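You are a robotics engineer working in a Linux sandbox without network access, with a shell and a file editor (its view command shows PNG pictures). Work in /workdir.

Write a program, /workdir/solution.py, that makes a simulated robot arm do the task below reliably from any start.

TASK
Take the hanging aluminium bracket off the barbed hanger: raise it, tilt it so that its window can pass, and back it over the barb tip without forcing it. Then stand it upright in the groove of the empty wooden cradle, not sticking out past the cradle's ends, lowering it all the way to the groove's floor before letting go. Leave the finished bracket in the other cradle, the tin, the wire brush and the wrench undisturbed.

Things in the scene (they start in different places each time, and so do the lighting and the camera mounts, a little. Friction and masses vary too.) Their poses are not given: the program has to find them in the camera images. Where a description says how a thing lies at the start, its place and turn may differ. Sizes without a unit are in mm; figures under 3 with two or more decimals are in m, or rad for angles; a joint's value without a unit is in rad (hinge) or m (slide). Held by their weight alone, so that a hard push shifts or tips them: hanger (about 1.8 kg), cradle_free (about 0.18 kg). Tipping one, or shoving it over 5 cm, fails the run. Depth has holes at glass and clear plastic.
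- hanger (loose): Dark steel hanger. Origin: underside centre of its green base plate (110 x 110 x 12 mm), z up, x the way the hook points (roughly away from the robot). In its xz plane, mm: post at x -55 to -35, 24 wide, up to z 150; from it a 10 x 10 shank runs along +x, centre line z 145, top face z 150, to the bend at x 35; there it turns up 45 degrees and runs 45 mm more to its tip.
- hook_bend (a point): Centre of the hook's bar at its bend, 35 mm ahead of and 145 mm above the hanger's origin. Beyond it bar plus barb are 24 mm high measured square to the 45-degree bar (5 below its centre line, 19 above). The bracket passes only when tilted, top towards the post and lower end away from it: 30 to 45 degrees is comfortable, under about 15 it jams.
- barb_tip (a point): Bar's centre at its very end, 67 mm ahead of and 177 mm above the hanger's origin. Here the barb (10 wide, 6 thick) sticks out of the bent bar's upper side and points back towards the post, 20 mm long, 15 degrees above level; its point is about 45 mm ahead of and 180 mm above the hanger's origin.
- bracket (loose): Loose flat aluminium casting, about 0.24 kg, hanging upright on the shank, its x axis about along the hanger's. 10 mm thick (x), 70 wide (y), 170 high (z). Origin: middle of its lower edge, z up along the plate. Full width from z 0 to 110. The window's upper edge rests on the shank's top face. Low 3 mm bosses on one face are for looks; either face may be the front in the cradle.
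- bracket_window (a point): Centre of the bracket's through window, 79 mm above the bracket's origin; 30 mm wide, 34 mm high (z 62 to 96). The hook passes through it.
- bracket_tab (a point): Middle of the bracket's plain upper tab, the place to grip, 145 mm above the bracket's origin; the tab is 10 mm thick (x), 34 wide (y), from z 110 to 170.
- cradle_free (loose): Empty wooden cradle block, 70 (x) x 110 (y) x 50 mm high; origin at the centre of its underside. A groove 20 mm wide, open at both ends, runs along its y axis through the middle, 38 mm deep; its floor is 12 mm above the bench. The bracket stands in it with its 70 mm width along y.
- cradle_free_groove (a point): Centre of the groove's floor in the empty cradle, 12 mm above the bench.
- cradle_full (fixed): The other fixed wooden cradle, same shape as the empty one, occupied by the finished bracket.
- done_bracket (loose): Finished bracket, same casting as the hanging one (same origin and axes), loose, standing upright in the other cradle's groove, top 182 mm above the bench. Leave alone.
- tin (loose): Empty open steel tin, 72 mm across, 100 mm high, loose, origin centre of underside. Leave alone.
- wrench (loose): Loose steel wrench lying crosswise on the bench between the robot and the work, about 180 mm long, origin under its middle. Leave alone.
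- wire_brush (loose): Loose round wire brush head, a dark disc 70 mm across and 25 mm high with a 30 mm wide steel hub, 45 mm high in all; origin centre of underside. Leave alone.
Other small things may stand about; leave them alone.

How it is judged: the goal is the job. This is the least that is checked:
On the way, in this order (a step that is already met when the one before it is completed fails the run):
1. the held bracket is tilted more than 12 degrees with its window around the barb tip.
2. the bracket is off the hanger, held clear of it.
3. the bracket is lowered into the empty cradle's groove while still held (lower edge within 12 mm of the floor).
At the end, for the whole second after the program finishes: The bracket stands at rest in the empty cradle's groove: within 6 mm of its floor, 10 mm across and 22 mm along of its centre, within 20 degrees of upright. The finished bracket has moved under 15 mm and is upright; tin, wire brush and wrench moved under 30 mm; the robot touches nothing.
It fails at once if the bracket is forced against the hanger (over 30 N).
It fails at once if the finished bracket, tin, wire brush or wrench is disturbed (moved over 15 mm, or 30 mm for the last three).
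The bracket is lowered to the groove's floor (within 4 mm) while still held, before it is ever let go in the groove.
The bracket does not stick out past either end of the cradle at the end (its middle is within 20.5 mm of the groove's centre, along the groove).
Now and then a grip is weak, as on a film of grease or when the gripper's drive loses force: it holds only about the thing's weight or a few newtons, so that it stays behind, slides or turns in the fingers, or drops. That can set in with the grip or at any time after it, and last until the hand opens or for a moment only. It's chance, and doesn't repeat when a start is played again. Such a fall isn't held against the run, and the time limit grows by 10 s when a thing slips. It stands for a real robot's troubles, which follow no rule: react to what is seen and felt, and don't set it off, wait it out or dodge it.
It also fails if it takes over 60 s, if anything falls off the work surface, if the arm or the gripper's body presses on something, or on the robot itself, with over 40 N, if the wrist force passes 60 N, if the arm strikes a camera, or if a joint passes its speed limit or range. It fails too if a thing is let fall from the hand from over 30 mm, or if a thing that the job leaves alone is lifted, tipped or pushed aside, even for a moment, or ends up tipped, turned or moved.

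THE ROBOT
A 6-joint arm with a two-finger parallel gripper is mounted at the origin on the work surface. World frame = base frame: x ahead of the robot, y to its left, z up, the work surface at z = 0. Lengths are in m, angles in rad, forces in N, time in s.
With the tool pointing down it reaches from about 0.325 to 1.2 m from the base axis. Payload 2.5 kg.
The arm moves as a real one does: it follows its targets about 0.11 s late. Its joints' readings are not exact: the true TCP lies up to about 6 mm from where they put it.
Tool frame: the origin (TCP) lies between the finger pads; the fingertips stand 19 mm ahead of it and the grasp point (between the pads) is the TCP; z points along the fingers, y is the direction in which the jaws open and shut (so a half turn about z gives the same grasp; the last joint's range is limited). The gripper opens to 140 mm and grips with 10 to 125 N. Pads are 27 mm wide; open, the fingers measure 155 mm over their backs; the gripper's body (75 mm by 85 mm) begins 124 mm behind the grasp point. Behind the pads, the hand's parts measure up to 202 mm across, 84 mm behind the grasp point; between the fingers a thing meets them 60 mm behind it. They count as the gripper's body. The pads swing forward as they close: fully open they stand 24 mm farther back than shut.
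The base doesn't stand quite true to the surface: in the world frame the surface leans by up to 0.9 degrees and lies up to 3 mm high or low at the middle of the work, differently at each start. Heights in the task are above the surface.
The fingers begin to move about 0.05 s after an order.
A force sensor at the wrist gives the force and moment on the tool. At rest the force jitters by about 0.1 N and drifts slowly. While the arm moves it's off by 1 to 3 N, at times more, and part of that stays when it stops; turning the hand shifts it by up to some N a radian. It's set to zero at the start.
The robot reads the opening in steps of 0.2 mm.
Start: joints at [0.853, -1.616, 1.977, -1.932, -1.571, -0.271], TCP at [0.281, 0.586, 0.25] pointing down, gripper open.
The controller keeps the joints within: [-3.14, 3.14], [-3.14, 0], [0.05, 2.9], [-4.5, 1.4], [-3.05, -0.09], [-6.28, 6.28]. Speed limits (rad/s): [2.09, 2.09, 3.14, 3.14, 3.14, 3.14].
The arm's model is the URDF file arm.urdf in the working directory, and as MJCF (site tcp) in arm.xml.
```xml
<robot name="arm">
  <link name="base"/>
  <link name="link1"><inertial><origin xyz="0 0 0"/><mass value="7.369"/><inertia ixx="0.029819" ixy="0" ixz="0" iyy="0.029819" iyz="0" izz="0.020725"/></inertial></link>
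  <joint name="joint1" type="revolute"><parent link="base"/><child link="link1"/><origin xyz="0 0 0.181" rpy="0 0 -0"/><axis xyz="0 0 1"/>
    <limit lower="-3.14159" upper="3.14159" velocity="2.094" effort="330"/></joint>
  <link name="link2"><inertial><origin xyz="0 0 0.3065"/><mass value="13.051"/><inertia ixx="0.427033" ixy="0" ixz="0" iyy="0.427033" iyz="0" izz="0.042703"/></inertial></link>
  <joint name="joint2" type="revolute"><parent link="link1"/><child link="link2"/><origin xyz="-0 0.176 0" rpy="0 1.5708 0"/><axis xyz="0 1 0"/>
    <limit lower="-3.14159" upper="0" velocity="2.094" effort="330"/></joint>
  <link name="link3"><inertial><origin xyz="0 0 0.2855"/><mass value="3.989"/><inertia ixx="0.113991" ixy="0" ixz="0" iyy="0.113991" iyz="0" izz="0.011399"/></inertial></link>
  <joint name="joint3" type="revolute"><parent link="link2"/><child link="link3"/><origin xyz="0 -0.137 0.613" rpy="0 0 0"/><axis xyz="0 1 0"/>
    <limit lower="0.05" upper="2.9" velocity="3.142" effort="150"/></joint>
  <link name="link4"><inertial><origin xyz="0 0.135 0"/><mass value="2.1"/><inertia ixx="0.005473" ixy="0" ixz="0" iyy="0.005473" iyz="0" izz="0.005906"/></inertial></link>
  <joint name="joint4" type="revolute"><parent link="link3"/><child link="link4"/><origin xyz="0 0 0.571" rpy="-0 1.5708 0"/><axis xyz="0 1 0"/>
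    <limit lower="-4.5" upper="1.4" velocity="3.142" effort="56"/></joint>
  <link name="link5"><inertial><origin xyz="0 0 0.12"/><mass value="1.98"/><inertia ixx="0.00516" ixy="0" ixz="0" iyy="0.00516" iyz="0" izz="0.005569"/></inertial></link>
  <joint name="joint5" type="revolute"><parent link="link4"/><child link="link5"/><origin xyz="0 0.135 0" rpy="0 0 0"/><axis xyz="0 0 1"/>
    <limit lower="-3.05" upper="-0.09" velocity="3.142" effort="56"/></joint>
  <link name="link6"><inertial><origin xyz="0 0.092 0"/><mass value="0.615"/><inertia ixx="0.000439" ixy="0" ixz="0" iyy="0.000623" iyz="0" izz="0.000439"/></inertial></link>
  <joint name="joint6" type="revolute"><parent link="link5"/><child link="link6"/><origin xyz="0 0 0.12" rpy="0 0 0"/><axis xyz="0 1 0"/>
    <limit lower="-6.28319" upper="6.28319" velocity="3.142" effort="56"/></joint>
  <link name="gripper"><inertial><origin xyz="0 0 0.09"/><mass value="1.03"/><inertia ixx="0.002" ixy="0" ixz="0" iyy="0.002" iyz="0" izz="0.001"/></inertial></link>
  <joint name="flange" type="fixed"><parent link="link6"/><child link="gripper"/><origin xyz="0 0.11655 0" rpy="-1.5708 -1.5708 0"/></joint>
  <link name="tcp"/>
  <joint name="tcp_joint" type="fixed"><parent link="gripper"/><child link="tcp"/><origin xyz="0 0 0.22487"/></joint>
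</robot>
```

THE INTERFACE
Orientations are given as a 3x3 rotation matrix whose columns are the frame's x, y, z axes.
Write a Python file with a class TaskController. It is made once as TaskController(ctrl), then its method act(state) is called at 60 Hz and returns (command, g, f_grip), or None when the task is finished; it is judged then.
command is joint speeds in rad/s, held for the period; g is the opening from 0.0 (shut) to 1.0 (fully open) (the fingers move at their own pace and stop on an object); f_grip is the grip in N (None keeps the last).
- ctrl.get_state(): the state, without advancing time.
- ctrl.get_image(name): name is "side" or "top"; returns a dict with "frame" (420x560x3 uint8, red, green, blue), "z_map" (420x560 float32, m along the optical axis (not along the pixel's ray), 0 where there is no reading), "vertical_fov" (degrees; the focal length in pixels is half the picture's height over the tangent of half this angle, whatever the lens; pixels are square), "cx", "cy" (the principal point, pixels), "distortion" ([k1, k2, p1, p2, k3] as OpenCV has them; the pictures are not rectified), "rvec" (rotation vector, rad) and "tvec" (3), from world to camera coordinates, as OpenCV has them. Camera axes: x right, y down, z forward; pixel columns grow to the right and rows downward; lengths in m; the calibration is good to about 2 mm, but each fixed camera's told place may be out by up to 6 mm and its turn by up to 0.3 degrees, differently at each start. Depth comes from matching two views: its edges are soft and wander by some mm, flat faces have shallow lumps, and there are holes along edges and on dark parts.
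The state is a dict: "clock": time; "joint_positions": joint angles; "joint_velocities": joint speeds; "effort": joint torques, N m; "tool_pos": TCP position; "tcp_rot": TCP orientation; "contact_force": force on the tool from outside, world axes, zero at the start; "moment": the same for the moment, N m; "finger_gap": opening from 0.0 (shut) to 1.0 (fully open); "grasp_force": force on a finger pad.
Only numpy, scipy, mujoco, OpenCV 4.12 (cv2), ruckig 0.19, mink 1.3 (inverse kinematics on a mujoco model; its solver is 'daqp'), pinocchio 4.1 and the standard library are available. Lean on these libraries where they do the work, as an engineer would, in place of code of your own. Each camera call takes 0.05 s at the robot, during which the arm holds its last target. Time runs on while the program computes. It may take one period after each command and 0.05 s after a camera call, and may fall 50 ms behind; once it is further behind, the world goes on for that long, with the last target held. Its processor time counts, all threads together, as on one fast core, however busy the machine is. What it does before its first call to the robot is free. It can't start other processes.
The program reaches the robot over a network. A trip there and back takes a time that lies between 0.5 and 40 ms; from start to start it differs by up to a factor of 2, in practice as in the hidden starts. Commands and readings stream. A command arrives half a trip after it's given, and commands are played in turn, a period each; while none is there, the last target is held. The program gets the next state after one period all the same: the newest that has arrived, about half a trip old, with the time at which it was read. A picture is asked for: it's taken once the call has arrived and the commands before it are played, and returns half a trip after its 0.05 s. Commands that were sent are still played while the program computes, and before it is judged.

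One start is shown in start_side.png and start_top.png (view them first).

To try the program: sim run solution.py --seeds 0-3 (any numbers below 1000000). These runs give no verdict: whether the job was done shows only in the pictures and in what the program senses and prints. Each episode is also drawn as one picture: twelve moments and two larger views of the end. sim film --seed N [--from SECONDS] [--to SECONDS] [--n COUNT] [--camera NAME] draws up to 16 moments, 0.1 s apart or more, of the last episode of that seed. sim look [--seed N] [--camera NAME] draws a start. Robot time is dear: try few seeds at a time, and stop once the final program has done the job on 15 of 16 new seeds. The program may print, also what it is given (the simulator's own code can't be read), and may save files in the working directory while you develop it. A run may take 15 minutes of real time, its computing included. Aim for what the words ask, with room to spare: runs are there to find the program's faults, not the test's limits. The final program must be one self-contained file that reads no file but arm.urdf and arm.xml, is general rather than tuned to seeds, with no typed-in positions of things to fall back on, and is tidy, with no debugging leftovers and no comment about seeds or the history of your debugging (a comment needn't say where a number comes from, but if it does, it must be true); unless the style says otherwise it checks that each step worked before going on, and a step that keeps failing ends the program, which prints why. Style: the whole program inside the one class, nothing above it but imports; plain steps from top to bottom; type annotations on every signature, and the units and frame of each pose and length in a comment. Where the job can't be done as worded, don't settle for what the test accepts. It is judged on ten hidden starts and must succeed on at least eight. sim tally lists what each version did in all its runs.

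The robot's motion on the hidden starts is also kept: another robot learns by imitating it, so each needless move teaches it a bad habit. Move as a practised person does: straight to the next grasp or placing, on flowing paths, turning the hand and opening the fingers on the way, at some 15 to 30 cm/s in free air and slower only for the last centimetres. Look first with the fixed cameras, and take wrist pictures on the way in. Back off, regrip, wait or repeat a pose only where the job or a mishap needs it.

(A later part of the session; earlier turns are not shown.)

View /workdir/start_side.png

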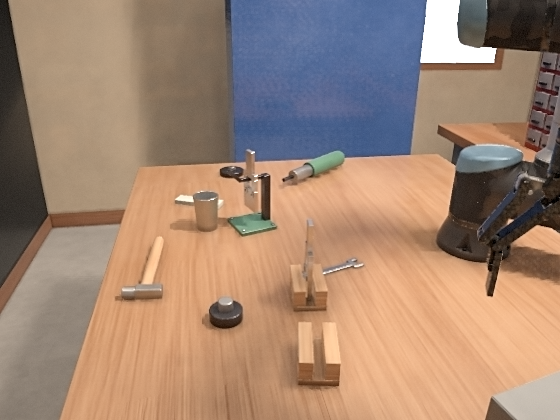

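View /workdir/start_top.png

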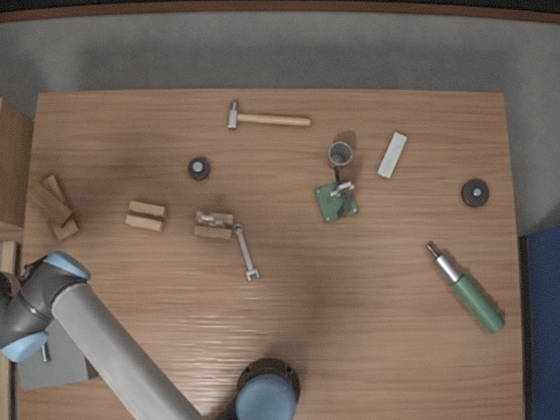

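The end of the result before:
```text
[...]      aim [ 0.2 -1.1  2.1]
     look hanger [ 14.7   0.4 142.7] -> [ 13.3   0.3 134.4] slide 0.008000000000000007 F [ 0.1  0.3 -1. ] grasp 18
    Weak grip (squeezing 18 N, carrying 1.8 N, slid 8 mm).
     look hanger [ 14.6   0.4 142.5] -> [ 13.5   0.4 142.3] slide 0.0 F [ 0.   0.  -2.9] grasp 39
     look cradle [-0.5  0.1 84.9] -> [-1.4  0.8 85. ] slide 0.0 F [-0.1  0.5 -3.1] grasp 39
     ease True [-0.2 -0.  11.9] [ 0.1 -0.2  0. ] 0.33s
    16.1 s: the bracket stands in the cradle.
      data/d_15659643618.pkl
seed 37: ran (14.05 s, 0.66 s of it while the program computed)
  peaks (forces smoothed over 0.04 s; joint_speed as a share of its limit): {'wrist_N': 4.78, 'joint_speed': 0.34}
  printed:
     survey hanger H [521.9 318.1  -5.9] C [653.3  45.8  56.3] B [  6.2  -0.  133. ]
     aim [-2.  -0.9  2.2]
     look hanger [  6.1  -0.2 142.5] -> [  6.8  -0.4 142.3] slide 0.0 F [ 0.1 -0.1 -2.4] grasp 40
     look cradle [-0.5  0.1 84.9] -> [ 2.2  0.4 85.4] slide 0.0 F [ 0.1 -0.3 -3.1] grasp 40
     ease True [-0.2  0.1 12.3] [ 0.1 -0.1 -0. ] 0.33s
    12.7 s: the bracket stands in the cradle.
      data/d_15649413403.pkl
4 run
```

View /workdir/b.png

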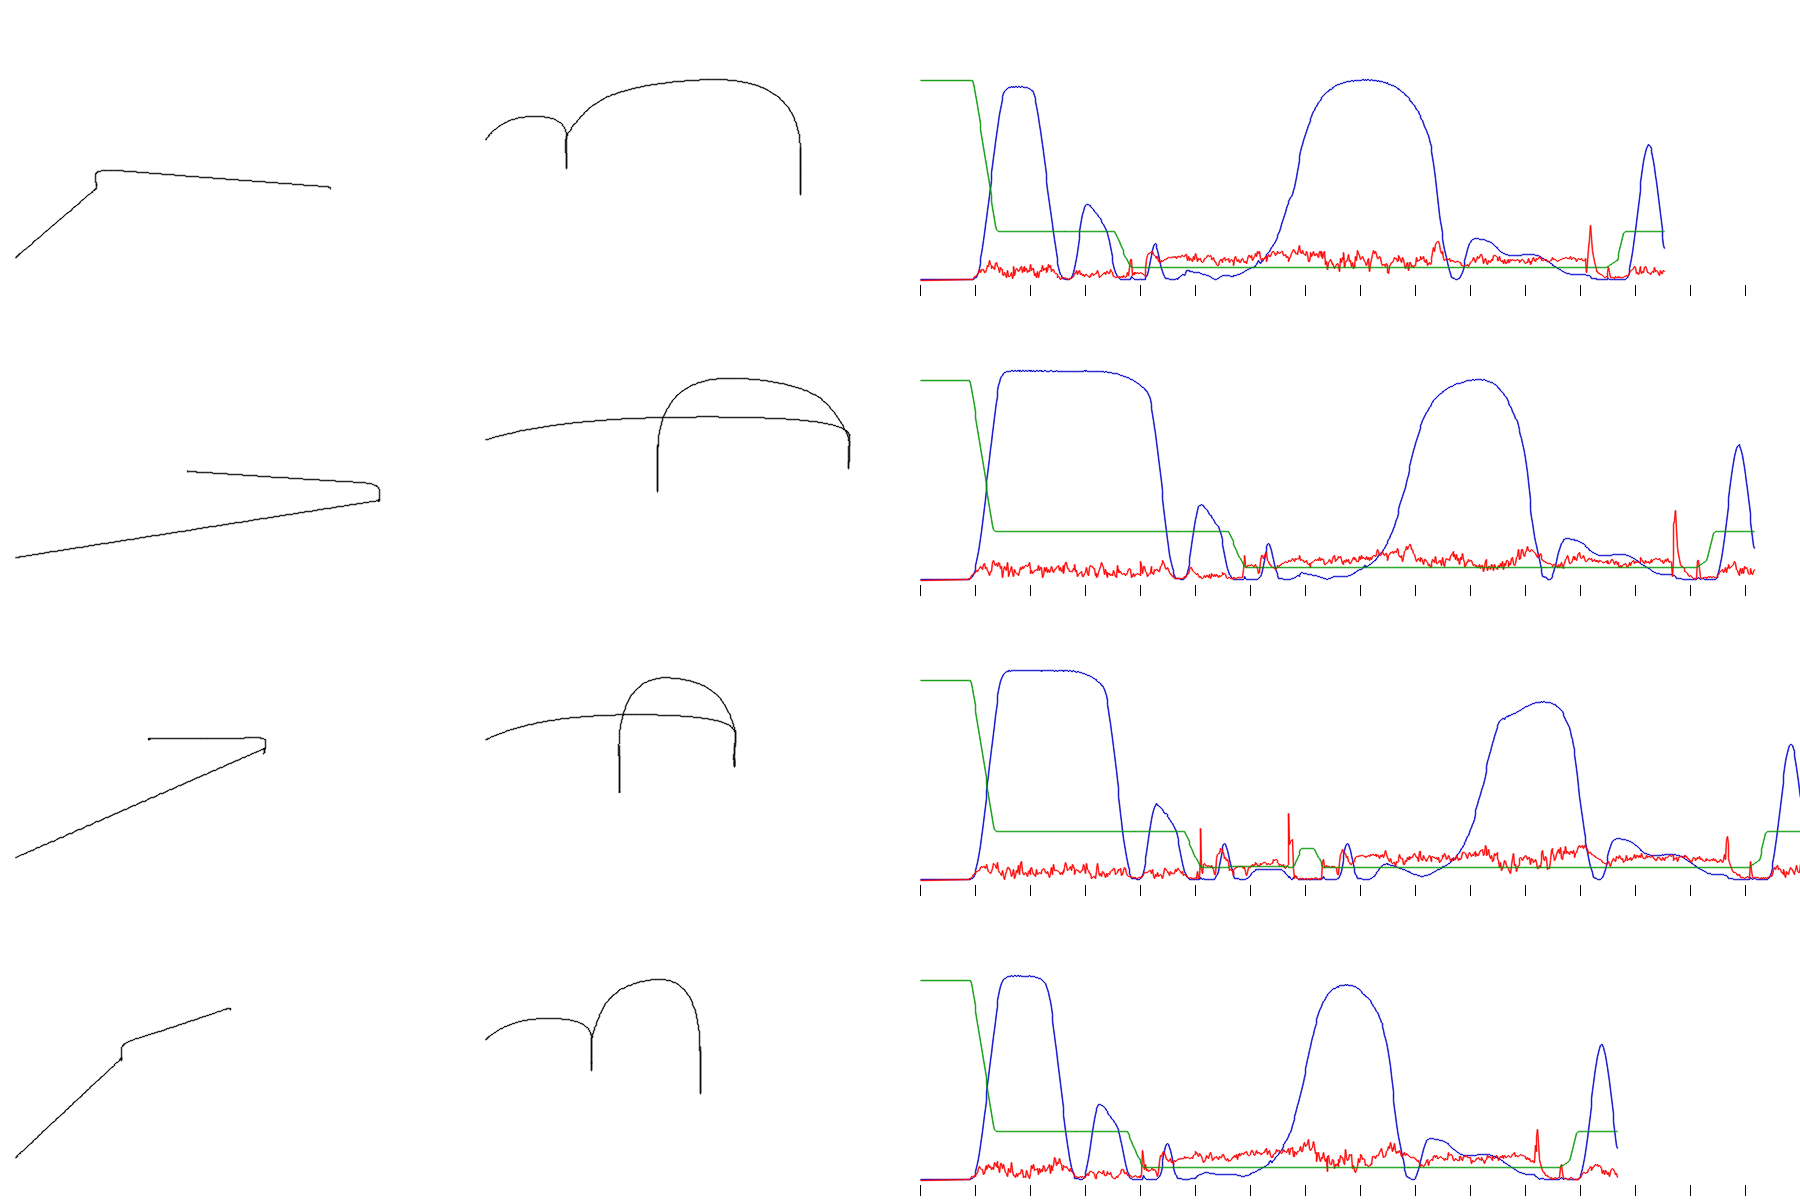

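```bash
cd /workdir; sed -n 1,560p solution.py | cut -c1-170 | sed -n 1,330p
```

```bash
cd /workdir; sed -n 331,600p solution.py; wc -l solution.py; awk 'length>125{print FNR": "length}' solution.py | xargs
```

```text
from collections import deque
from collections.abc import Callable, Generator
from types import SimpleNamespace
from typing import Any

import cv2
import mink
import mujoco
import numpy as np
from scipy.interpolate import BSpline
from scipy.ndimage import uniform_filter1d
from scipy.optimize import approx_fprime, least_squares
from scipy.spatial.transform import Rotation


class TaskController:
    """Takes the bracket off the barbed hanger and stands it in the empty cradle.

    Units are m, rad, N and s unless a comment says otherwise. A pose is a 4x4 matrix, in the world frame
    unless a comment names another. Hanger, cradle and bracket have the frames that the task gives them.
    The bench frame is the world frame leant and shifted so that z = 0 is the work surface.
    The hand frame has its origin at the TCP, x across the jaws and z back towards the wrist.
    """

    Steps = Generator[np.ndarray, None, Any]  # yields joint targets (rad), one per period
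    Way = list[tuple[np.ndarray, float]]  # control points of a path: hand pose, speed there (m/s)
    Term = Callable[[np.ndarray], np.ndarray]  # residuals as a function of the unknowns

    RATE = 60  # Hz
    JOINT_SPEED = 0.7 * np.array([2.09, 2.09, 3.14, 3.14, 3.14, 3.14])  # rad/s
    ACCELERATION = 0.7  # m/s^2, along and across a path
    FREE_SPEED = 0.3  # m/s
    STROKE = 0.14  # m, jaws fully open
    SLACK = 0.024  # m, by which the jaws are opened beyond the part they go round
    OVERLAP = 0.036  # m, the farthest the tab can slide and stay between the pads
    GRIP = 40.0  # N, on the tab's faces
    FIRM_GRIP = 100.0  # N, on a fallen bracket, whose weight twists it in the fingers
    WEIGHT = 2.35  # N, of the bracket
    TOUCH = 3.0  # N, a rise in force that means contact; more is allowed at speed
    TRIES = 4

    WINDOW, TAB = 0.079, 0.152  # m, bracket z of the window's centre and of the place gripped
    FLOOR, RIM, HOVER = 0.012, 0.050, 0.085  # m, cradle z of the groove's floor, its rim, and the last look
    LEANS = np.radians([0, 3, -3, 6, -6, 9, -9, 12, -12, 15, -15])  # ways a bracket can rest in the groove
    # Control points of the window's way off the hook: hanger x and z (m), tilt (degrees), speed (m/s).
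    UNHOOK = [(0.022, 0.147, 14, 0.12), (0.036, 0.153, 29, 0.10), (0.048, 0.168, 39, 0.06),
              (0.062, 0.182, 41, 0.06), (0.090, 0.210, 40, 0.18)]

    # Boxes in each thing's own frame: centre x, y, z (mm), half sizes x, y, z (mm), turn about y (degrees).
    BOXES = {
        "hanger": [(0, 0, 6, 55, 55, 6, 0), (-45, 0, 81, 10, 12, 69, 0), (0, 0, 145, 35, 5, 5, 0),
                   (50.9, 0, 160.9, 22.5, 5, 5, -45), (54.7, 0, 177.4, 10, 5, 3, 15)],
        "bracket": [(0, 0, 31, 5, 35, 31, 0), (0, 25, 79, 5, 10, 17, 0), (0, -25, 79, 5, 10, 17, 0),
                    (0, 0, 103, 5, 35, 7, 0), (0, 0, 140, 5, 17, 30, 0)],
        "cradle": [(0, 0, 6, 35, 55, 6, 0), (22.5, 0, 31, 12.5, 55, 19, 0), (-22.5, 0, 31, 12.5, 55, 19, 0)],
    }
    # The unknowns that the pictures settle, with their standard deviations beforehand (m, rad).
    UNKNOWNS = {
        "top": [0.003] * 3 + [0.0022] * 3 + [0.003],  # camera's shift and turn in its own frame, depth scale error
        "side": [0.003] * 3 + [0.0022] * 3 + [0.003],
        "bench": [0.002, 0.009, 0.009],  # height at mid-work, lean about world x and y
        "joints": [0.003] * 6,  # true angle less reading
        "hanger": [0.03, 0.03, 0.3],  # x, y, yaw in the bench frame
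        "cradle": [0.03, 0.03, 0.3],
        "bracket": [0.01] * 3 + [0.1] * 3,  # shift and turn from its seat, in its own axes, about the tab
    }
    # Maps of the bench: cell size (m), bench x and y of the first cell (m), cells along x and y.
    CELL, MAP_ORIGIN, MAP_SIZE = 0.003, np.array([0.2, -0.63]), (256, 420)

    def __init__(self, ctrl: Any) -> None:
        self.ctrl = ctrl
        cv2.setNumThreads(1)
        model = mujoco.MjModel.from_xml_path("arm.xml")
        self.arm = mink.Configuration(model)
        self.tool_task = mink.FrameTask("tcp", "site", position_cost=1.0, orientation_cost=0.3)
        self.joint_limits = [mink.ConfigurationLimit(model, min_distance_from_limits=0.03)]
        self.hand_in_tool = self.pose(rx=np.pi / np.sqrt(2), ry=np.pi / np.sqrt(2))  # also its own inverse

        ends = np.cumsum([len(spread) for spread in self.UNKNOWNS.values()])
        self.slot = {name: slice(end - len(spread), end) for (name, spread), end in zip(self.UNKNOWNS.items(), ends)}
        self.scale = np.concatenate(list(self.UNKNOWNS.values()))
        self.belief, self.covariance = np.zeros(len(self.scale)), np.diag(self.scale ** 2)
        self.shapes = {name: self.make_shape(boxes) for name, boxes in self.BOXES.items()}
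        self.support, self.seat = "hanger", np.eye(4)  # what carries the bracket; the tab's pose in that frame
        self.first_top: SimpleNamespace | None = None
        self.obstacles = np.zeros(self.MAP_SIZE, np.float32)  # m above the bench

        self.state: dict[str, Any] = {}
        self.forces: deque[np.ndarray] = deque(maxlen=3)  # N, world axes
        self.target: np.ndarray | None = None  # rad, joint target last sent
        self.trail: list[np.ndarray] = []  # rad, joint targets of the last move
        self.opening, self.grip = self.STROKE, self.GRIP  # m and N, as ordered
        self.width, self.held_gap = 0.010, 0.0  # m, of the part gripped, and the (flexed) jaws' reading on it
        self.weakest = 0.0  # N, least force on a pad since the last grip
        self.steps = self.job()

    def act(self, state: dict[str, Any]) -> tuple[np.ndarray, float, float] | None:
        self.state = state
        self.forces.append(np.array(state["contact_force"]))
        self.weakest = min(self.weakest, state["grasp_force"])
        if self.target is None:
            self.target = np.array(state["joint_positions"])
        target = next(self.steps, None)
        if target is None:
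            return None
        speeds, self.target = (target - self.target) * self.RATE, target
        return speeds, self.opening / self.STROKE, self.grip

    # ------------------------------------------------------------------ the job

    def job(self) -> Steps:
        """A step that goes wrong raises RuntimeError; the job then goes on from wherever the bracket is."""
        home, lowered = self.aimed_hand(), False
        for _ in range(self.TRIES):
            try:
                if not self.holding():
                    if np.linalg.norm(self.aimed_hand()[:3, 3] - home[:3, 3]) > 0.03:
                        yield from self.stand_back(home)
                    self.survey()
                    if lowered and self.support == "cradle" and self.standing():
                        break
                    yield from self.pick_up()
                yield from self.carry()
                yield from self.set_down()
                lowered = True
                yield from self.let_go()
                break
            except RuntimeError as mishap:
                print(f"{self.state['clock']:.1f} s: {mishap}")
                yield from self.wait(0.1)
        else:
            print(f"Giving up after {self.TRIES} tries.")
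            return
        print(f"{self.state['clock']:.1f} s: the bracket stands in the cradle.")

    def pick_up(self) -> Steps:
        """Brings the fingers to the bracket, checking their aim on the way in, and gets a firm hold of it."""
        fallen = self.support == "bench"
        grasp, self.width = self.slanting_grasp() if fallen else (self.tab_grasp(), 0.010)
        on_bracket = np.linalg.inv(self.place("bracket")) @ grasp  # bracket frame
        self.opening, self.grip = self.width + self.SLACK, self.FIRM_GRIP if fallen else self.GRIP
        if (yield from self.move(self.arch([], [(grasp @ self.pose(z=0.054), 0.2)], self.hand_points()))):
            raise RuntimeError("the hand met something on its way to the bracket")
        yield from self.wait(0.1)
        self.look_at_fingers()
        grasp = self.place("bracket") @ on_bracket
        if (yield from self.move([(grasp @ self.pose(z=0.042), 0.12), (grasp, 0.01 if fallen else 0.06)])):
            raise RuntimeError("the fingers met something beside the bracket")
        for attempt in range(3):
            resting = self.support, self.seat, self.belief.copy(), self.covariance.copy()
            if (yield from self.grip_and_raise(watch_slide=attempt == 0)):
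                return
            between_pads = self.holding()
            self.support, self.seat, self.belief, self.covariance = resting
            if not between_pads:
                raise RuntimeError("the bracket slipped out of the fingers")
            yield from self.move([(grasp, 0.015)])
            yield from self.move_fingers(self.width + self.SLACK / 2, 0.1)
            yield from self.wait(0.1)
            yield from self.move([(grasp, 0.05)])
        raise RuntimeError("the bracket will not stay in the fingers")

    def grip_and_raise(self, watch_slide: bool) -> Steps:
        """Closes on the bracket, raises it a little and returns whether it came along."""
        yield from self.move_fingers(self.width + 0.008, 0.10)
        unloaded = self.force()[2]
        yield from self.move_fingers(self.width - 0.010, 0.08)
        self.opening = 0.0
        yield from self.wait(0.1 * self.grip / self.GRIP)
        self.held_gap = self.gap()
        if not self.width - 0.00015 * self.grip < self.held_gap < self.width + 0.004:
            raise RuntimeError(f"the fingers closed to {1000 * self.held_gap:.0f} mm, not on the bracket")
        lift = 0.02 if self.support == "bench" else 0.01  # m
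        self.take_in_hand()
        self.weakest = self.grip
        yield from self.move([(self.pose(z=lift) @ self.aimed_hand(), 0.08)], guarded=False)
        yield from self.wait(0.1)
        slide = self.look_at_bracket(lift * watch_slide)
        yield from self.wait(0.05)
        weight = unloaded - self.force()[2]
        if self.holding() and weight > 0.4 * self.WEIGHT and slide == 0 and self.weakest > self.grip / 2:
            return True
        print(f"Weak grip (squeezing {self.weakest:.0f} N, carrying {weight:.1f} N, slid {1000 * slide:.0f} mm).")
        return False

    def carry(self) -> Steps:
        """Tilts the bracket over the barb if it is on the hook, and flows on to above the groove."""
        hanger = self.place("hanger")
        window = self.place("bracket") @ self.pose(z=self.WINDOW)
        to_hand = np.linalg.inv(window) @ self.place("fingers")  # the hand in the window's frame
        if self.on_hook():
            start = (np.linalg.inv(hanger) @ window)[:3, 3]
            lead = [(hanger @ self.pose(x, 0, z, ry=-np.radians(tilt)) @ to_hand, speed)
                    for x, z, tilt, speed in self.UNHOOK if x > start[0] + 0.004]
        else:
            lead = [(self.pose(z=0.04) @ self.aimed_hand(), 0.15)]
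        pivot = np.linalg.inv(to_hand)[:3, 3]
        load = self.apply(np.linalg.inv(to_hand) @ self.pose(z=-self.WINDOW), self.shapes["bracket"].points[::3])
        way = self.arch(lead, [(self.over_groove(self.HOVER), 0.15)], np.vstack([load, self.hand_points()]), pivot)
        if (yield from self.move(way, pivot)):
            if self.on_hook():
                yield from self.hang_back()
                raise RuntimeError("the bracket caught on the hook")
            raise RuntimeError("the bracket met something on the way")

    def set_down(self) -> Steps:
        """Lowers the bracket until the groove's floor takes its weight."""
        yield from self.wait(0.1)
        slide = self.look_at_bracket(self.OVERLAP)
        for across in (0.0, 0.006, -0.006, 0.012, -0.012):  # m, cradle x; all but the first follow a miss
            stations = [(self.RIM + 0.010, 0.06), (self.RIM - 0.002, 0.03), (self.FLOOR + 0.016, 0.04),
                        (self.FLOOR + 0.003, 0.008), (self.FLOOR + 0.001, 0.008), (self.FLOOR - 0.008 - slide, 0.008)]
            if across:
                yield from self.move([(self.over_groove(self.RIM + 0.012, across), 0.05)], guarded=False)
            hanging = self.force()[2]
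            while way := [(self.over_groove(z, across), speed) for z, speed in stations if z < self.foot_height() - 0.001]:
                touched = yield from self.move(way)
                if (yield from self.ease_off(hanging)):
                    break
                if not touched:
                    raise RuntimeError("felt no floor under the bracket")
            if self.foot_height() > self.FLOOR + 0.02:  # stopped early: by the rim, or because it slid down
                slide += self.look_at_bracket(self.OVERLAP - slide)
            if self.state["grasp_force"] < 0.3:
                self.support = "cradle"
                raise RuntimeError("the bracket slipped out of the fingers")
            if self.foot_height() < self.RIM - 0.005:
                return
            print("The bracket landed on the groove's rim: shifting.")
            yield from self.move([(self.pose(z=0.008) @ self.aimed_hand(), 0.05)], guarded=False)
        raise RuntimeError("the bracket does not enter the groove")

    def let_go(self) -> Steps:
        """Opens gently, draws the hand off the tab and checks that the bracket was left standing."""
        _, y, _ = (np.linalg.inv(self.place("cradle")) @ self.place("bracket"))[:3, 3]
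        self.opening = self.held_gap - 0.001
        self.reseat("cradle", self.pose(0, y, self.FLOOR + self.TAB), [0.003, 0.003, 0.001, 0.01, 0.03, 0.03])
        yield from self.move_fingers(self.width + 0.004, 0.03)
        yield from self.move_fingers(self.width + self.SLACK, 0.20)
        yield from self.move([(self.aimed_hand() @ self.pose(z=0.08), 0.2)], guarded=False)
        view = self.photograph("side", 1)
        seats = [self.pose(0, y, self.FLOOR, ry=lean) @ self.pose(z=self.TAB) for lean in self.LEANS]
        self.seat, clarity = self.best_seat([view], seats)
        if clarity < 0.35 or not self.standing():
            raise RuntimeError("the bracket is not seen standing upright in the groove")

    def hang_back(self) -> Steps:
        """Retraces the way along the hook until the bracket rests on it, and lets go of it there."""
        caught = None
        for step, target in enumerate(self.trail[-7::-1]):
            yield from self.drive(target)
            caught = self.force() if step == 15 else caught
            if caught is not None and self.force()[2] - caught[2] > 4.0:
                break
        self.support = "hanger"

    def stand_back(self, home: np.ndarray) -> Steps:
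        """Takes the empty hand out of the cameras' way, to the hand pose `home`."""
        self.support = "bench"
        self.opening = max(self.gap(), self.width + self.SLACK)
        yield from self.wait(0.3)
        clear = self.aimed_hand() @ self.pose(z=0.07)
        above = self.pose(z=max(0.02, 0.32 - clear[2, 3])) @ clear
        yield from self.move(self.arch([(clear, 0.15), (above, 0.25)], [(home, 0.2)], self.hand_points()), guarded=False)
        yield from self.wait(0.15)

    # ------------------------------------------------------------------ what is felt and believed

    def force(self) -> np.ndarray:
        """Force on the hand (N, world axes), lightly smoothed."""
        return np.mean(self.forces, axis=0)

    def gap(self) -> float:
        """Opening of the jaws (m)."""
        return self.state["finger_gap"] * self.STROKE

    def holding(self) -> bool:
        return self.support == "fingers" and self.gap() > self.held_gap - 0.004

    def on_hook(self) -> bool:
        window = np.linalg.inv(self.place("hanger")) @ self.place("bracket") @ self.pose(z=self.WINDOW)
        x, y, z = window[:3, 3]  # m, hanger frame
        return -0.04 < x < 0.075 and abs(y) < 0.02 and 0.12 < z < 0.2

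    def foot_height(self) -> float:
        """Height of the bracket's origin above the bench (m)."""
        return (np.linalg.inv(self.place("bench")) @ self.place("bracket"))[2, 3]

    def standing(self) -> bool:
        bracket = np.linalg.inv(self.place("cradle")) @ self.place("bracket")  # cradle frame
        return bracket[2, 2] > np.cos(np.radians(7)) and abs(bracket[1, 3]) < 0.016

    def place(self, thing: str, unknowns: np.ndarray | None = None) -> np.ndarray:
        """Pose of a thing for these values of the unknowns (by default, those believed)."""
        x = self.belief if unknowns is None else unknowns
        if thing == "fingers":
            return self.hand_at(self.state["joint_positions"] + x[self.slot["joints"]])
        values = x[self.slot[thing]]
        if thing == "bench":
            return self.pose(0.6, 0, *values) @ self.pose(-0.6)
        if thing == "bracket":
            return self.place(self.support, x) @ self.seat @ self.pose(*values) @ self.pose(z=-self.TAB)
        return self.place("bench", x) @ self.pose(values[0], values[1], rz=values[2])

    def reset(self, name: str, values: Any, spread: Any) -> None:
        """Forgets some unknowns and starts them afresh, with these standard deviations."""
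        slot = self.slot[name]
        self.belief[slot] = values
        self.covariance[slot, :] = self.covariance[:, slot] = 0
        self.covariance[slot, slot] = np.diag(np.square(spread))

    def reseat(self, support: str, seat: np.ndarray, spread: list[float]) -> None:
        """The bracket's tab is now at about the pose `seat` in the frame of `support`."""
        self.support, self.seat = support, seat
        self.reset("bracket", 0, spread)

    def take_in_hand(self) -> None:
        """The jaws centre the bracket and square it to the pads; otherwise it stays where it was."""
        seat = np.linalg.inv(self.place("fingers")) @ self.place("bracket") @ self.pose(z=self.TAB)  # hand frame
        jaw_axis = np.argmax(abs(seat[0, :3]))
        free = np.r_[np.arange(3) != jaw_axis, np.arange(3) == jaw_axis]
        normal = seat[:3, jaw_axis]
        seat[:3, :3] = Rotation.align_vectors([np.sign(normal[0]), 0, 0], normal)[0].as_matrix() @ seat[:3, :3]
        seat[0, 3] = 0

        def offset(x: np.ndarray) -> np.ndarray:
            off = np.linalg.inv(self.place("fingers", x) @ seat) @ self.place("bracket", x) @ self.pose(z=self.TAB)
            return np.r_[off[:3, 3], cv2.Rodrigues(off[:3, :3])[0].ravel()] * free

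        slot, change = self.slot["bracket"], np.eye(len(self.belief))
```

```text
        change[slot] = approx_fprime(self.belief, offset, 1e-4)
        self.covariance = change @ self.covariance @ change.T
        self.covariance[slot, slot] += np.diag([0.0005] * 3 + [0.004] * 3) ** 2
        self.support, self.seat, self.belief[slot] = "fingers", seat, 0

    # ------------------------------------------------------------------ looking

    def survey(self) -> None:
        """Finds bench, hanger, cradle and bracket: roughly in the top view, then by their edges in both views."""
        top, side = self.photograph("top", 3), self.photograph("side", 1)
        benches = [self.bench_term(top), self.bench_term(side)]
        self.fit(benches, self.belief, self.covariance)
        arm = (top.depth > 0) & (top.depth < 0.75 * np.median(top.depth))
        top.depth[cv2.dilate(np.uint8(arm), np.ones((13, 13))) > 0] = 0
        points = self.on_bench(top, self.cloud(top, 1))
        points = points[points[:, 2] < 0.28]
        heights = self.height_map(points)

        red, green, blue = np.moveaxis(self.colour_map(top, 0.012), -1, 0)
        paint = np.where((green > 1.12 * red) & (green > 1.03 * blue), 1, np.where(red > 1.2 * blue, 0, 0.4))
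        paint *= cv2.dilate(np.uint8(heights > 0.12), np.ones((45, 45)))  # the plate lies under something tall
        self.find("hanger", paint, lambda x, y: (x < 0.055) * (y < 0.055), (0.067, 0.067), 45, 0.55)
        x, y, z = abs(self.apply(np.linalg.inv(self.place("hanger")) @ self.place("bench"), points)).T
        along, across = (((z > 0.1) & (0.042 < a) & (a < 0.07) & (b < 0.015)).sum() for a, b in ((x, y), (y, x)))
        if across > 2 * along:  # the plate is square: post and hook tell its sides apart
            self.belief[self.slot["hanger"]][2] -= np.copysign(np.pi / 2, self.belief[self.slot["hanger"]][2])
        self.find("cradle", heights / self.RIM, lambda x, y: (x < 0.035) * (y < 0.055) * np.where(x < 0.01, 0.24, 1),
                  (0.045, 0.065), 90, 0.35)

        self.shapes.pop("fingers", None)
        mean, covariance = self.belief.copy(), self.covariance
        self.fit(benches + [self.edge_term(top, thing, 4, 0.08) for thing in ("hanger", "cradle")], mean, covariance)
        for reach, turn in ((7, 0.0), (2, 0.06)):  # pixels, rad
            self.fit(benches + [self.edge_term(top, "hanger", 1, turn), self.edge_term(top, "cradle", 1),
                                self.edge_term(side, "hanger", reach, turn)], mean, covariance)
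        seats = self.find_bracket(top, points)
        self.seat, _ = self.best_seat([top, side], seats, favour=0.0)
        self.first_top = self.first_top or top
        mean[self.slot["bracket"]], covariance = 0, self.covariance
        for reach in (2, 1, 0) if self.support != "bench" else (4, 2, 2, 1, 0):
            terms = [self.edge_term(view, thing, reach, 0.02 * reach) for view in (top, side) for thing in self.BOXES]
            self.covariance = self.fit(benches + terms, mean, covariance)
        if self.support == "bench" and self.best_seat([top, side], [self.seat])[1] < 0.55:
            raise RuntimeError("cannot make out how the fallen bracket lies")
        self.map_obstacles(heights)

    def map_obstacles(self, heights: np.ndarray) -> None:
        """Maps what is in the way (m): hanger and cradle by their shapes, the rest from the measured `heights`."""
        outlines = {thing: self.height_map(self.apply(np.linalg.inv(self.place("bench")) @ self.place(thing), shape.points))
                    for thing, shape in self.shapes.items()}
        known = cv2.dilate(np.uint8(np.max(list(outlines.values()), axis=0) > 0), np.ones((9, 9))) > 0
        others = np.where(known | (heights < 0.02), 0, np.minimum(1.4 * heights, 0.19))  # soft depth lowers thin things
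        self.obstacles = cv2.dilate(np.max([others, outlines["hanger"], outlines["cradle"]], axis=0), np.ones((3, 3)))

    def find(self, thing: str, picture: np.ndarray, pattern: Callable[[np.ndarray, np.ndarray], np.ndarray],
             extent: tuple[float, float], turn: int, tolerance: float) -> None:
        """Matches pattern(|x|, |y|) within `extent` (m, thing's frame) to a bench map, for yaws up to `turn` degrees."""
        picture = cv2.pyrDown(np.float32(picture))
        u, v = np.mgrid[-32:33, -32:33] * self.CELL
        found = []
        for yaw in np.radians(np.arange(-turn, turn, 5)):
            x, y = abs(u * np.cos(yaw) + v * np.sin(yaw)), abs(v * np.cos(yaw) - u * np.sin(yaw))
            mask = np.float32((x < extent[0]) & (y < extent[1]))[::2, ::2]
            template = cv2.pyrDown(np.float32(pattern(x, y))) * mask
            misfit = cv2.filter2D(picture ** 2, -1, mask) - 2 * cv2.filter2D(picture, -1, template)
            least, _, (column, row), _ = cv2.minMaxLoc(misfit)
            found.append((1 + least / (template ** 2).sum(), *(self.MAP_ORIGIN + 2 * self.CELL * np.array([row, column])), yaw))
        misfit, *best = min(found)
        if self.first_top is None and misfit > tolerance:
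            raise RuntimeError(f"cannot find the {thing}")
        before = self.belief[self.slot[thing]].copy()
        trusted = self.first_top is None or (misfit < tolerance and 0.008 < np.linalg.norm(best[:2] - before[:2]) < 0.06)
        self.reset(thing, best if trusted else before, self.UNKNOWNS[thing])

    def find_bracket(self, top: SimpleNamespace, points: np.ndarray) -> list[np.ndarray]:
        """Likely seats of the bracket: on the hook, in the groove or where it fell. `points`: bench frame."""
        def around(thing: str, lowest: float) -> np.ndarray:
            local = self.apply(np.linalg.inv(self.place(thing)) @ self.place("bench"), points[points[:, 2] > lowest])
            return local[np.linalg.norm(local[:, :2], axis=1) < 0.085]  # m, the thing's frame

        shoulders, upper = around("hanger", 0.1), around("cradle", 0.09)
        shoulders = shoulders[(abs(shoulders[:, 1]) > 0.02) & (shoulders[:, 0] > -0.035)]
        if len(shoulders) > 8:
            x = np.median(shoulders[:, 0])
            perched = x > 0.044  # on top of the barb
            seats = [self.pose(x + shift, 0, 0.054 + 0.03 * perched + self.TAB, rz=yaw)
                     for shift in np.arange(-5, 6) * 0.002 for yaw in (-0.05, 0, 0.05)]
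            lean = 0.004 if self.first_top is None else 0.04  # rad; once disturbed it may hang askew at the bend
            self.reseat("hanger", seats[0], [0.005, 0.003, 0.004 if perched else 0.0003, 0.01, lean, 0.04])
        elif len(upper) > 8:
            seats = [self.pose(0, y, self.FLOOR, ry=lean) @ self.pose(z=self.TAB)
                     for y in np.median(upper[:, 1]) + np.array([0, -0.008, 0.008]) for lean in self.LEANS]
            self.reseat("cradle", seats[0], [0.005, 0.01, 0.001, 0.01, 0.04, 0.08])
        elif self.first_top is not None:
            seats = self.find_fallen(top)
        else:
            raise RuntimeError("cannot find the bracket")
        return seats

    def find_fallen(self, top: SimpleNamespace) -> list[np.ndarray]:
        """Likely seats (bench frame) of a fallen bracket: the largest grey or raised patch that is new in the picture."""
        (red, green, blue), before = np.moveaxis(top.colour, -1, 0), self.first_top
        grey = (red < 1.25 * blue) & (green < 1.12 * red) & (np.linalg.norm(top.colour - before.colour, axis=2) > 22)
        rows, columns = np.nonzero((top.depth > 0) & (grey | (top.depth < before.depth - 0.02)))
        seen = self.on_bench(top, self.rays(top, np.c_[columns, rows]) * top.depth[rows, columns, None])
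        x, y, _ = abs(self.apply(np.linalg.inv(self.place("cradle")) @ self.place("bench"), seen)).T
        seen = seen[grey[rows, columns] | (x > 0.04) | (y > 0.06)]  # a nudged cradle is new too
        on_map = self.height_map(np.c_[seen[:, :2], np.ones(len(seen))]) > 0
        labels = cv2.connectedComponents(np.uint8(on_map))[1][self.cells(seen)]
        sizes = np.bincount(labels, weights=(labels > 0) & (seen[:, 2] > -0.02), minlength=1)  # pixels
        if sizes.max() < 100:
            raise RuntimeError("cannot find the bracket")
        seen = seen[labels == sizes.argmax()]

        def seat_at(middle: np.ndarray, normal: np.ndarray, upward: np.ndarray, height: float) -> np.ndarray:
            seat = self.pose(*(middle + (self.TAB - height) * upward))  # `middle` is the bracket's point at z `height`
            seat[:3, :3] = np.c_[normal, np.cross(upward, normal), upward]
            return seat

        centre = seen.mean(axis=0)
        long, short = np.pad(np.linalg.svd(seen[:, :2] - centre[:2], full_matrices=False)[2], ((0, 0), (0, 1)))
        if np.std(seen @ short) < 0.011:  # standing on its long edge
            middle = centre + long * np.mean(np.percentile((seen - centre) @ long, [2, 98]))
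            middle[2] = 0.035
            self.reseat("bench", np.eye(4), [0.01, 0.01, 0.02, 0.15, 0.1, 0.1])
            return [seat_at(middle + a * short + b * long, short, end * long, 0.085)
                    for end in (1, -1) for a in np.arange(-3, 4) * 0.003 for b in np.arange(-3, 4) * 0.005]

        normal = np.linalg.svd(seen - centre, full_matrices=False)[2][2]
        normal *= np.sign(normal[2])
        flat = centre[2] < 0.014
        if flat:
            centre[2], normal = 0.010, np.array([0.0, 0.0, 1.0])
        eye = self.on_bench(top, np.zeros(3))
        face = eye + (seen - eye) * ((centre - eye) @ normal / ((seen - eye) @ normal))[:, None]
        centre = face.mean(axis=0)
        upward = np.linalg.svd(face - centre, full_matrices=False)[2][0]
        upward *= np.sign((((face - centre) @ upward) ** 3).sum())  # the narrow tab skews the outline its way
        self.reseat("bench", np.eye(4), [0.002, 0.02, 0.02, 0.2, 0.02, 0.03] if flat else [0.006, 0.02, 0.02, 0.2, 0.1, 0.1])
        return [seat_at(centre - 0.005 * normal, normal, upward, 0.072)]  # the outline's centroid is at z 0.072

    def look_at_fingers(self) -> tuple[SimpleNamespace, np.ndarray, np.ndarray]:
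        """Ties the hand to the scene with a side picture. Returns it, and the belief and covariance before it."""
        view = self.photograph("side", 1)
        gap = max(self.gap(), self.width - 0.0015)
        middle, back = 500 * gap + 4.3, 1000 * self.pads_back(gap)  # mm, hand x and z
        self.shapes["fingers"] = self.make_shape([box for side in (1, -1) for box in (
            (side * middle, 0, 13.5 + back, 3.75, 13.5, 32.5, 0), (side * (middle + 6.75), 0, 30 + back, 3, 8, 16, 0))])
        slot = self.slot["joints"]
        self.covariance[slot, slot] += 0.0008 ** 2 * np.eye(6)
        prior = self.belief.copy(), self.covariance
        for reach in (6, 1) if self.support == "fingers" else (7, 2, 0):
            self.covariance = self.fit([self.edge_term(view, "fingers", reach)], *prior)
        return view, *prior

    def look_at_bracket(self, most: float) -> float:
        """Ties the held bracket to the scene. Returns how far, up to `most` (m), it had slid in the fingers."""
        slot = self.slot["bracket"]
        if self.grip == self.FIRM_GRIP:  # picked up from the bench, it can sag about the jaws' axis
            self.covariance[slot, slot] += np.diag(np.r_[[0.001] * 3, 0.03 * self.seat[0, :3]] ** 2)
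        view, *prior = self.look_at_fingers()
        fingers = self.edge_term(view, "fingers", 0)
        self.fit([fingers, self.edge_term(view, "bracket", 2, lengthwise=True)], *prior)
        seats = [self.seat @ self.pose(z=-slide) for slide in np.r_[0, 0.002, 0.006:most + 0.001:0.002]]
        self.seat, _ = self.best_seat([view], seats, crosswise=True)
        slide = float(np.linalg.norm(self.seat[:3, 3] - seats[0][:3, 3]))
        if slide < 0.004:
            self.seat, slide = seats[0], 0.0
        self.covariance = self.fit([fingers, self.edge_term(view, "bracket", 0)], *prior)
        return slide

    def best_seat(self, views: list[SimpleNamespace], seats: list[np.ndarray], favour: float = 0.05,
                  crosswise: bool = False) -> tuple[np.ndarray, float]:
        """The seat whose edges show best, and how well (0 to 1). The first one is given a lead of `favour`."""
        scores = np.zeros(len(seats))
        for index, self.seat in enumerate(seats):
            for view in views:
                edges = self.edges(view, "bracket", 1)
                weight = edges.weight * (1 - crosswise * abs(edges.tangents[:, 2]))
                scores[index] += edges.contrast[:, 1:-1].max(axis=1) @ weight / max(weight.sum(), 1) / len(views)
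        best = np.argmax(scores + favour * (np.arange(len(seats)) == 0))
        return seats[best], scores[best]

    def fit(self, terms: list[Term], mean: np.ndarray, covariance: np.ndarray) -> np.ndarray:
        """Moves the belief to the robust best fit of the terms and the prior; returns the fit's covariance."""
        whiten = np.linalg.inv(np.linalg.cholesky(covariance))

        def residuals(x: np.ndarray) -> np.ndarray:
            errors = np.concatenate([term(x) for term in terms])
            return np.r_[np.sign(errors) * np.sqrt(np.log1p(4 * errors ** 2) / 4), whiten @ (x - mean)]

        result = least_squares(residuals, self.belief, x_scale=self.scale, max_nfev=4)
        self.belief = result.x
        return np.linalg.inv(result.jac.T @ result.jac)

    def bench_term(self, view: SimpleNamespace) -> Term:
        """Heights above the bench of depth readings that lie on it."""
        local = self.cloud(view, 10)
        x, y, z = self.on_bench(view, local).T
        local = local[(x > 0.3) & (x < 0.9) & (abs(y) < 0.5) & (abs(z) < 0.025)]
        return lambda unknowns: self.on_bench(view, local, unknowns)[:, 2] / 0.01

    def edge_term(self, view: SimpleNamespace, thing: str, reach: int, turn: float = 0.0,
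                  lengthwise: bool = False) -> Term:
        """Distances (pixels) of a thing's edges from those in the picture, sought up to `reach` pixels away
        and up to `turn` (rad) about the vertical. With `lengthwise`, only the edges along the thing's z count."""
        edges = self.edges(view, thing, int(1.5 * reach + 40 * turn) + 3)
        if lengthwise:
            edges.weight *= abs(edges.tangents[:, 2])
        rows, contrast = np.arange(len(edges.at)), edges.contrast
        shifts = np.mgrid[-reach:reach + 0.1:0.5, -reach:reach + 0.1:0.5].reshape(2, -1).T
        points = self.apply(self.place(thing), edges.points)
        turned = self.pixels(view, points + np.cross([0, 0, turn], points - points.mean(axis=0)))
        swings = np.outer(np.linspace(-1, 1, 9 if turn else 1), ((turned - edges.at) * edges.normal).sum(axis=1))
        guesses = (swings[:, None] + shifts @ edges.normal.T).reshape(-1, len(rows))  # pixels across each edge
        columns = (np.rint(4 * guesses).astype(int) + len(edges.steps) // 2).clip(0, len(edges.steps) - 1)
        scores = contrast[rows, columns] @ edges.weight * np.tile(1 - 0.002 * (shifts ** 2).sum(axis=1), len(swings))
        off = edges.steps - guesses[scores.argmax(), :, None]
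        peaks = (contrast >= np.roll(contrast, 1, 1)) & (contrast > np.roll(contrast, -1, 1)) & (contrast > 0.2)
        merit = peaks * contrast * np.exp(-off ** 2 / 2) * (abs(off) < 1.8)
        best = merit.argmax(axis=1)
        found = merit[rows, best] > 0
        if found.sum() < 15:
            return lambda unknowns: np.zeros(0)
        hits = (edges.at + edges.steps[best, None] * edges.normal)[found]
        planes = np.cross(self.rays(view, hits), self.rays(view, hits + edges.along[found]))  # through the camera
        trust = np.sqrt(contrast[rows, best] * edges.weight)[found]
        planes *= (view.focal * trust / np.linalg.norm(planes, axis=1))[:, None]
        points = edges.points[found]

        def term(unknowns: np.ndarray) -> np.ndarray:
            seen = self.apply(self.camera(view, unknowns) @ self.place(thing, unknowns), points)
            return (seen * planes).sum(axis=1) / seen[:, 2]

        return term

    def edges(self, view: SimpleNamespace, thing: str, span: int) -> SimpleNamespace:
        """A thing's visible edge points, and the picture's contrast up to `span` pixels across each."""
        shape, pose = self.shapes[thing], self.place(thing)
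        points = self.apply(pose, shape.points)
        eye = np.linalg.inv(self.camera(view, self.belief))[:3, 3]
        visible = np.ones(len(points), bool)
        for other in self.shapes:
            to_boxes, halves = self.shapes[other].to_boxes @ np.linalg.inv(self.place(other)), self.shapes[other].halves
            for to_box, half in zip(to_boxes, halves - 1e-5):
                start = self.apply(to_box, points)
                ray = self.apply(to_box, eye) - start
                one, two = (half - start) / ray, (-half - start) / ray
                visible &= np.minimum(one, two).max(axis=1).clip(0) > np.maximum(one, two).min(axis=1)
        at = self.pixels(view, points)
        depth = cv2.remap(view.depth, np.float32(at[None]), None, cv2.INTER_NEAREST)[0]
        visible &= (depth == 0) | (depth > self.apply(self.camera(view, self.belief), points)[:, 2] - 0.06)
        visible[0] = True  # OpenCV takes no empty arrays
        points, tangents, at = points[visible], shape.tangents[visible], at[visible]
        along = self.pixels(view, points + 0.003 * tangents @ pose[:3, :3].T) - at
        length = np.linalg.norm(along, axis=1)
        along /= length[:, None]
        normal = along[:, ::-1] * [1, -1]
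        steps = np.arange(-4 * span - 2, 4 * span + 3) / 4  # pixels
        grid = at[:, None] + steps[:, None] * normal[:, None]
        strip = np.mean([cv2.remap(view.colour, np.float32(grid + k * along[:, None]), None, cv2.INTER_CUBIC)
                         for k in (-0.5, 0.5)], axis=0)
        strip = np.dstack([strip, 150 * strip / (strip.mean(axis=2, keepdims=True) + 15)])  # hue counts, as shadows have none
        slope = np.linalg.norm(strip[:, 4:] - strip[:, :-4], axis=2)
        return SimpleNamespace(points=shape.points[visible], tangents=tangents, at=at, along=along, normal=normal,
                               steps=steps[2:-2], contrast=slope / (slope + 20), weight=length / length.max())

    # ------------------------------------------------------------------ cameras and maps

    def photograph(self, name: str, count: int) -> SimpleNamespace:
872 solution.py
397: 128 593: 126 634: 129 677: 128 773: 129 790: 126 870: 130 872: 134
```

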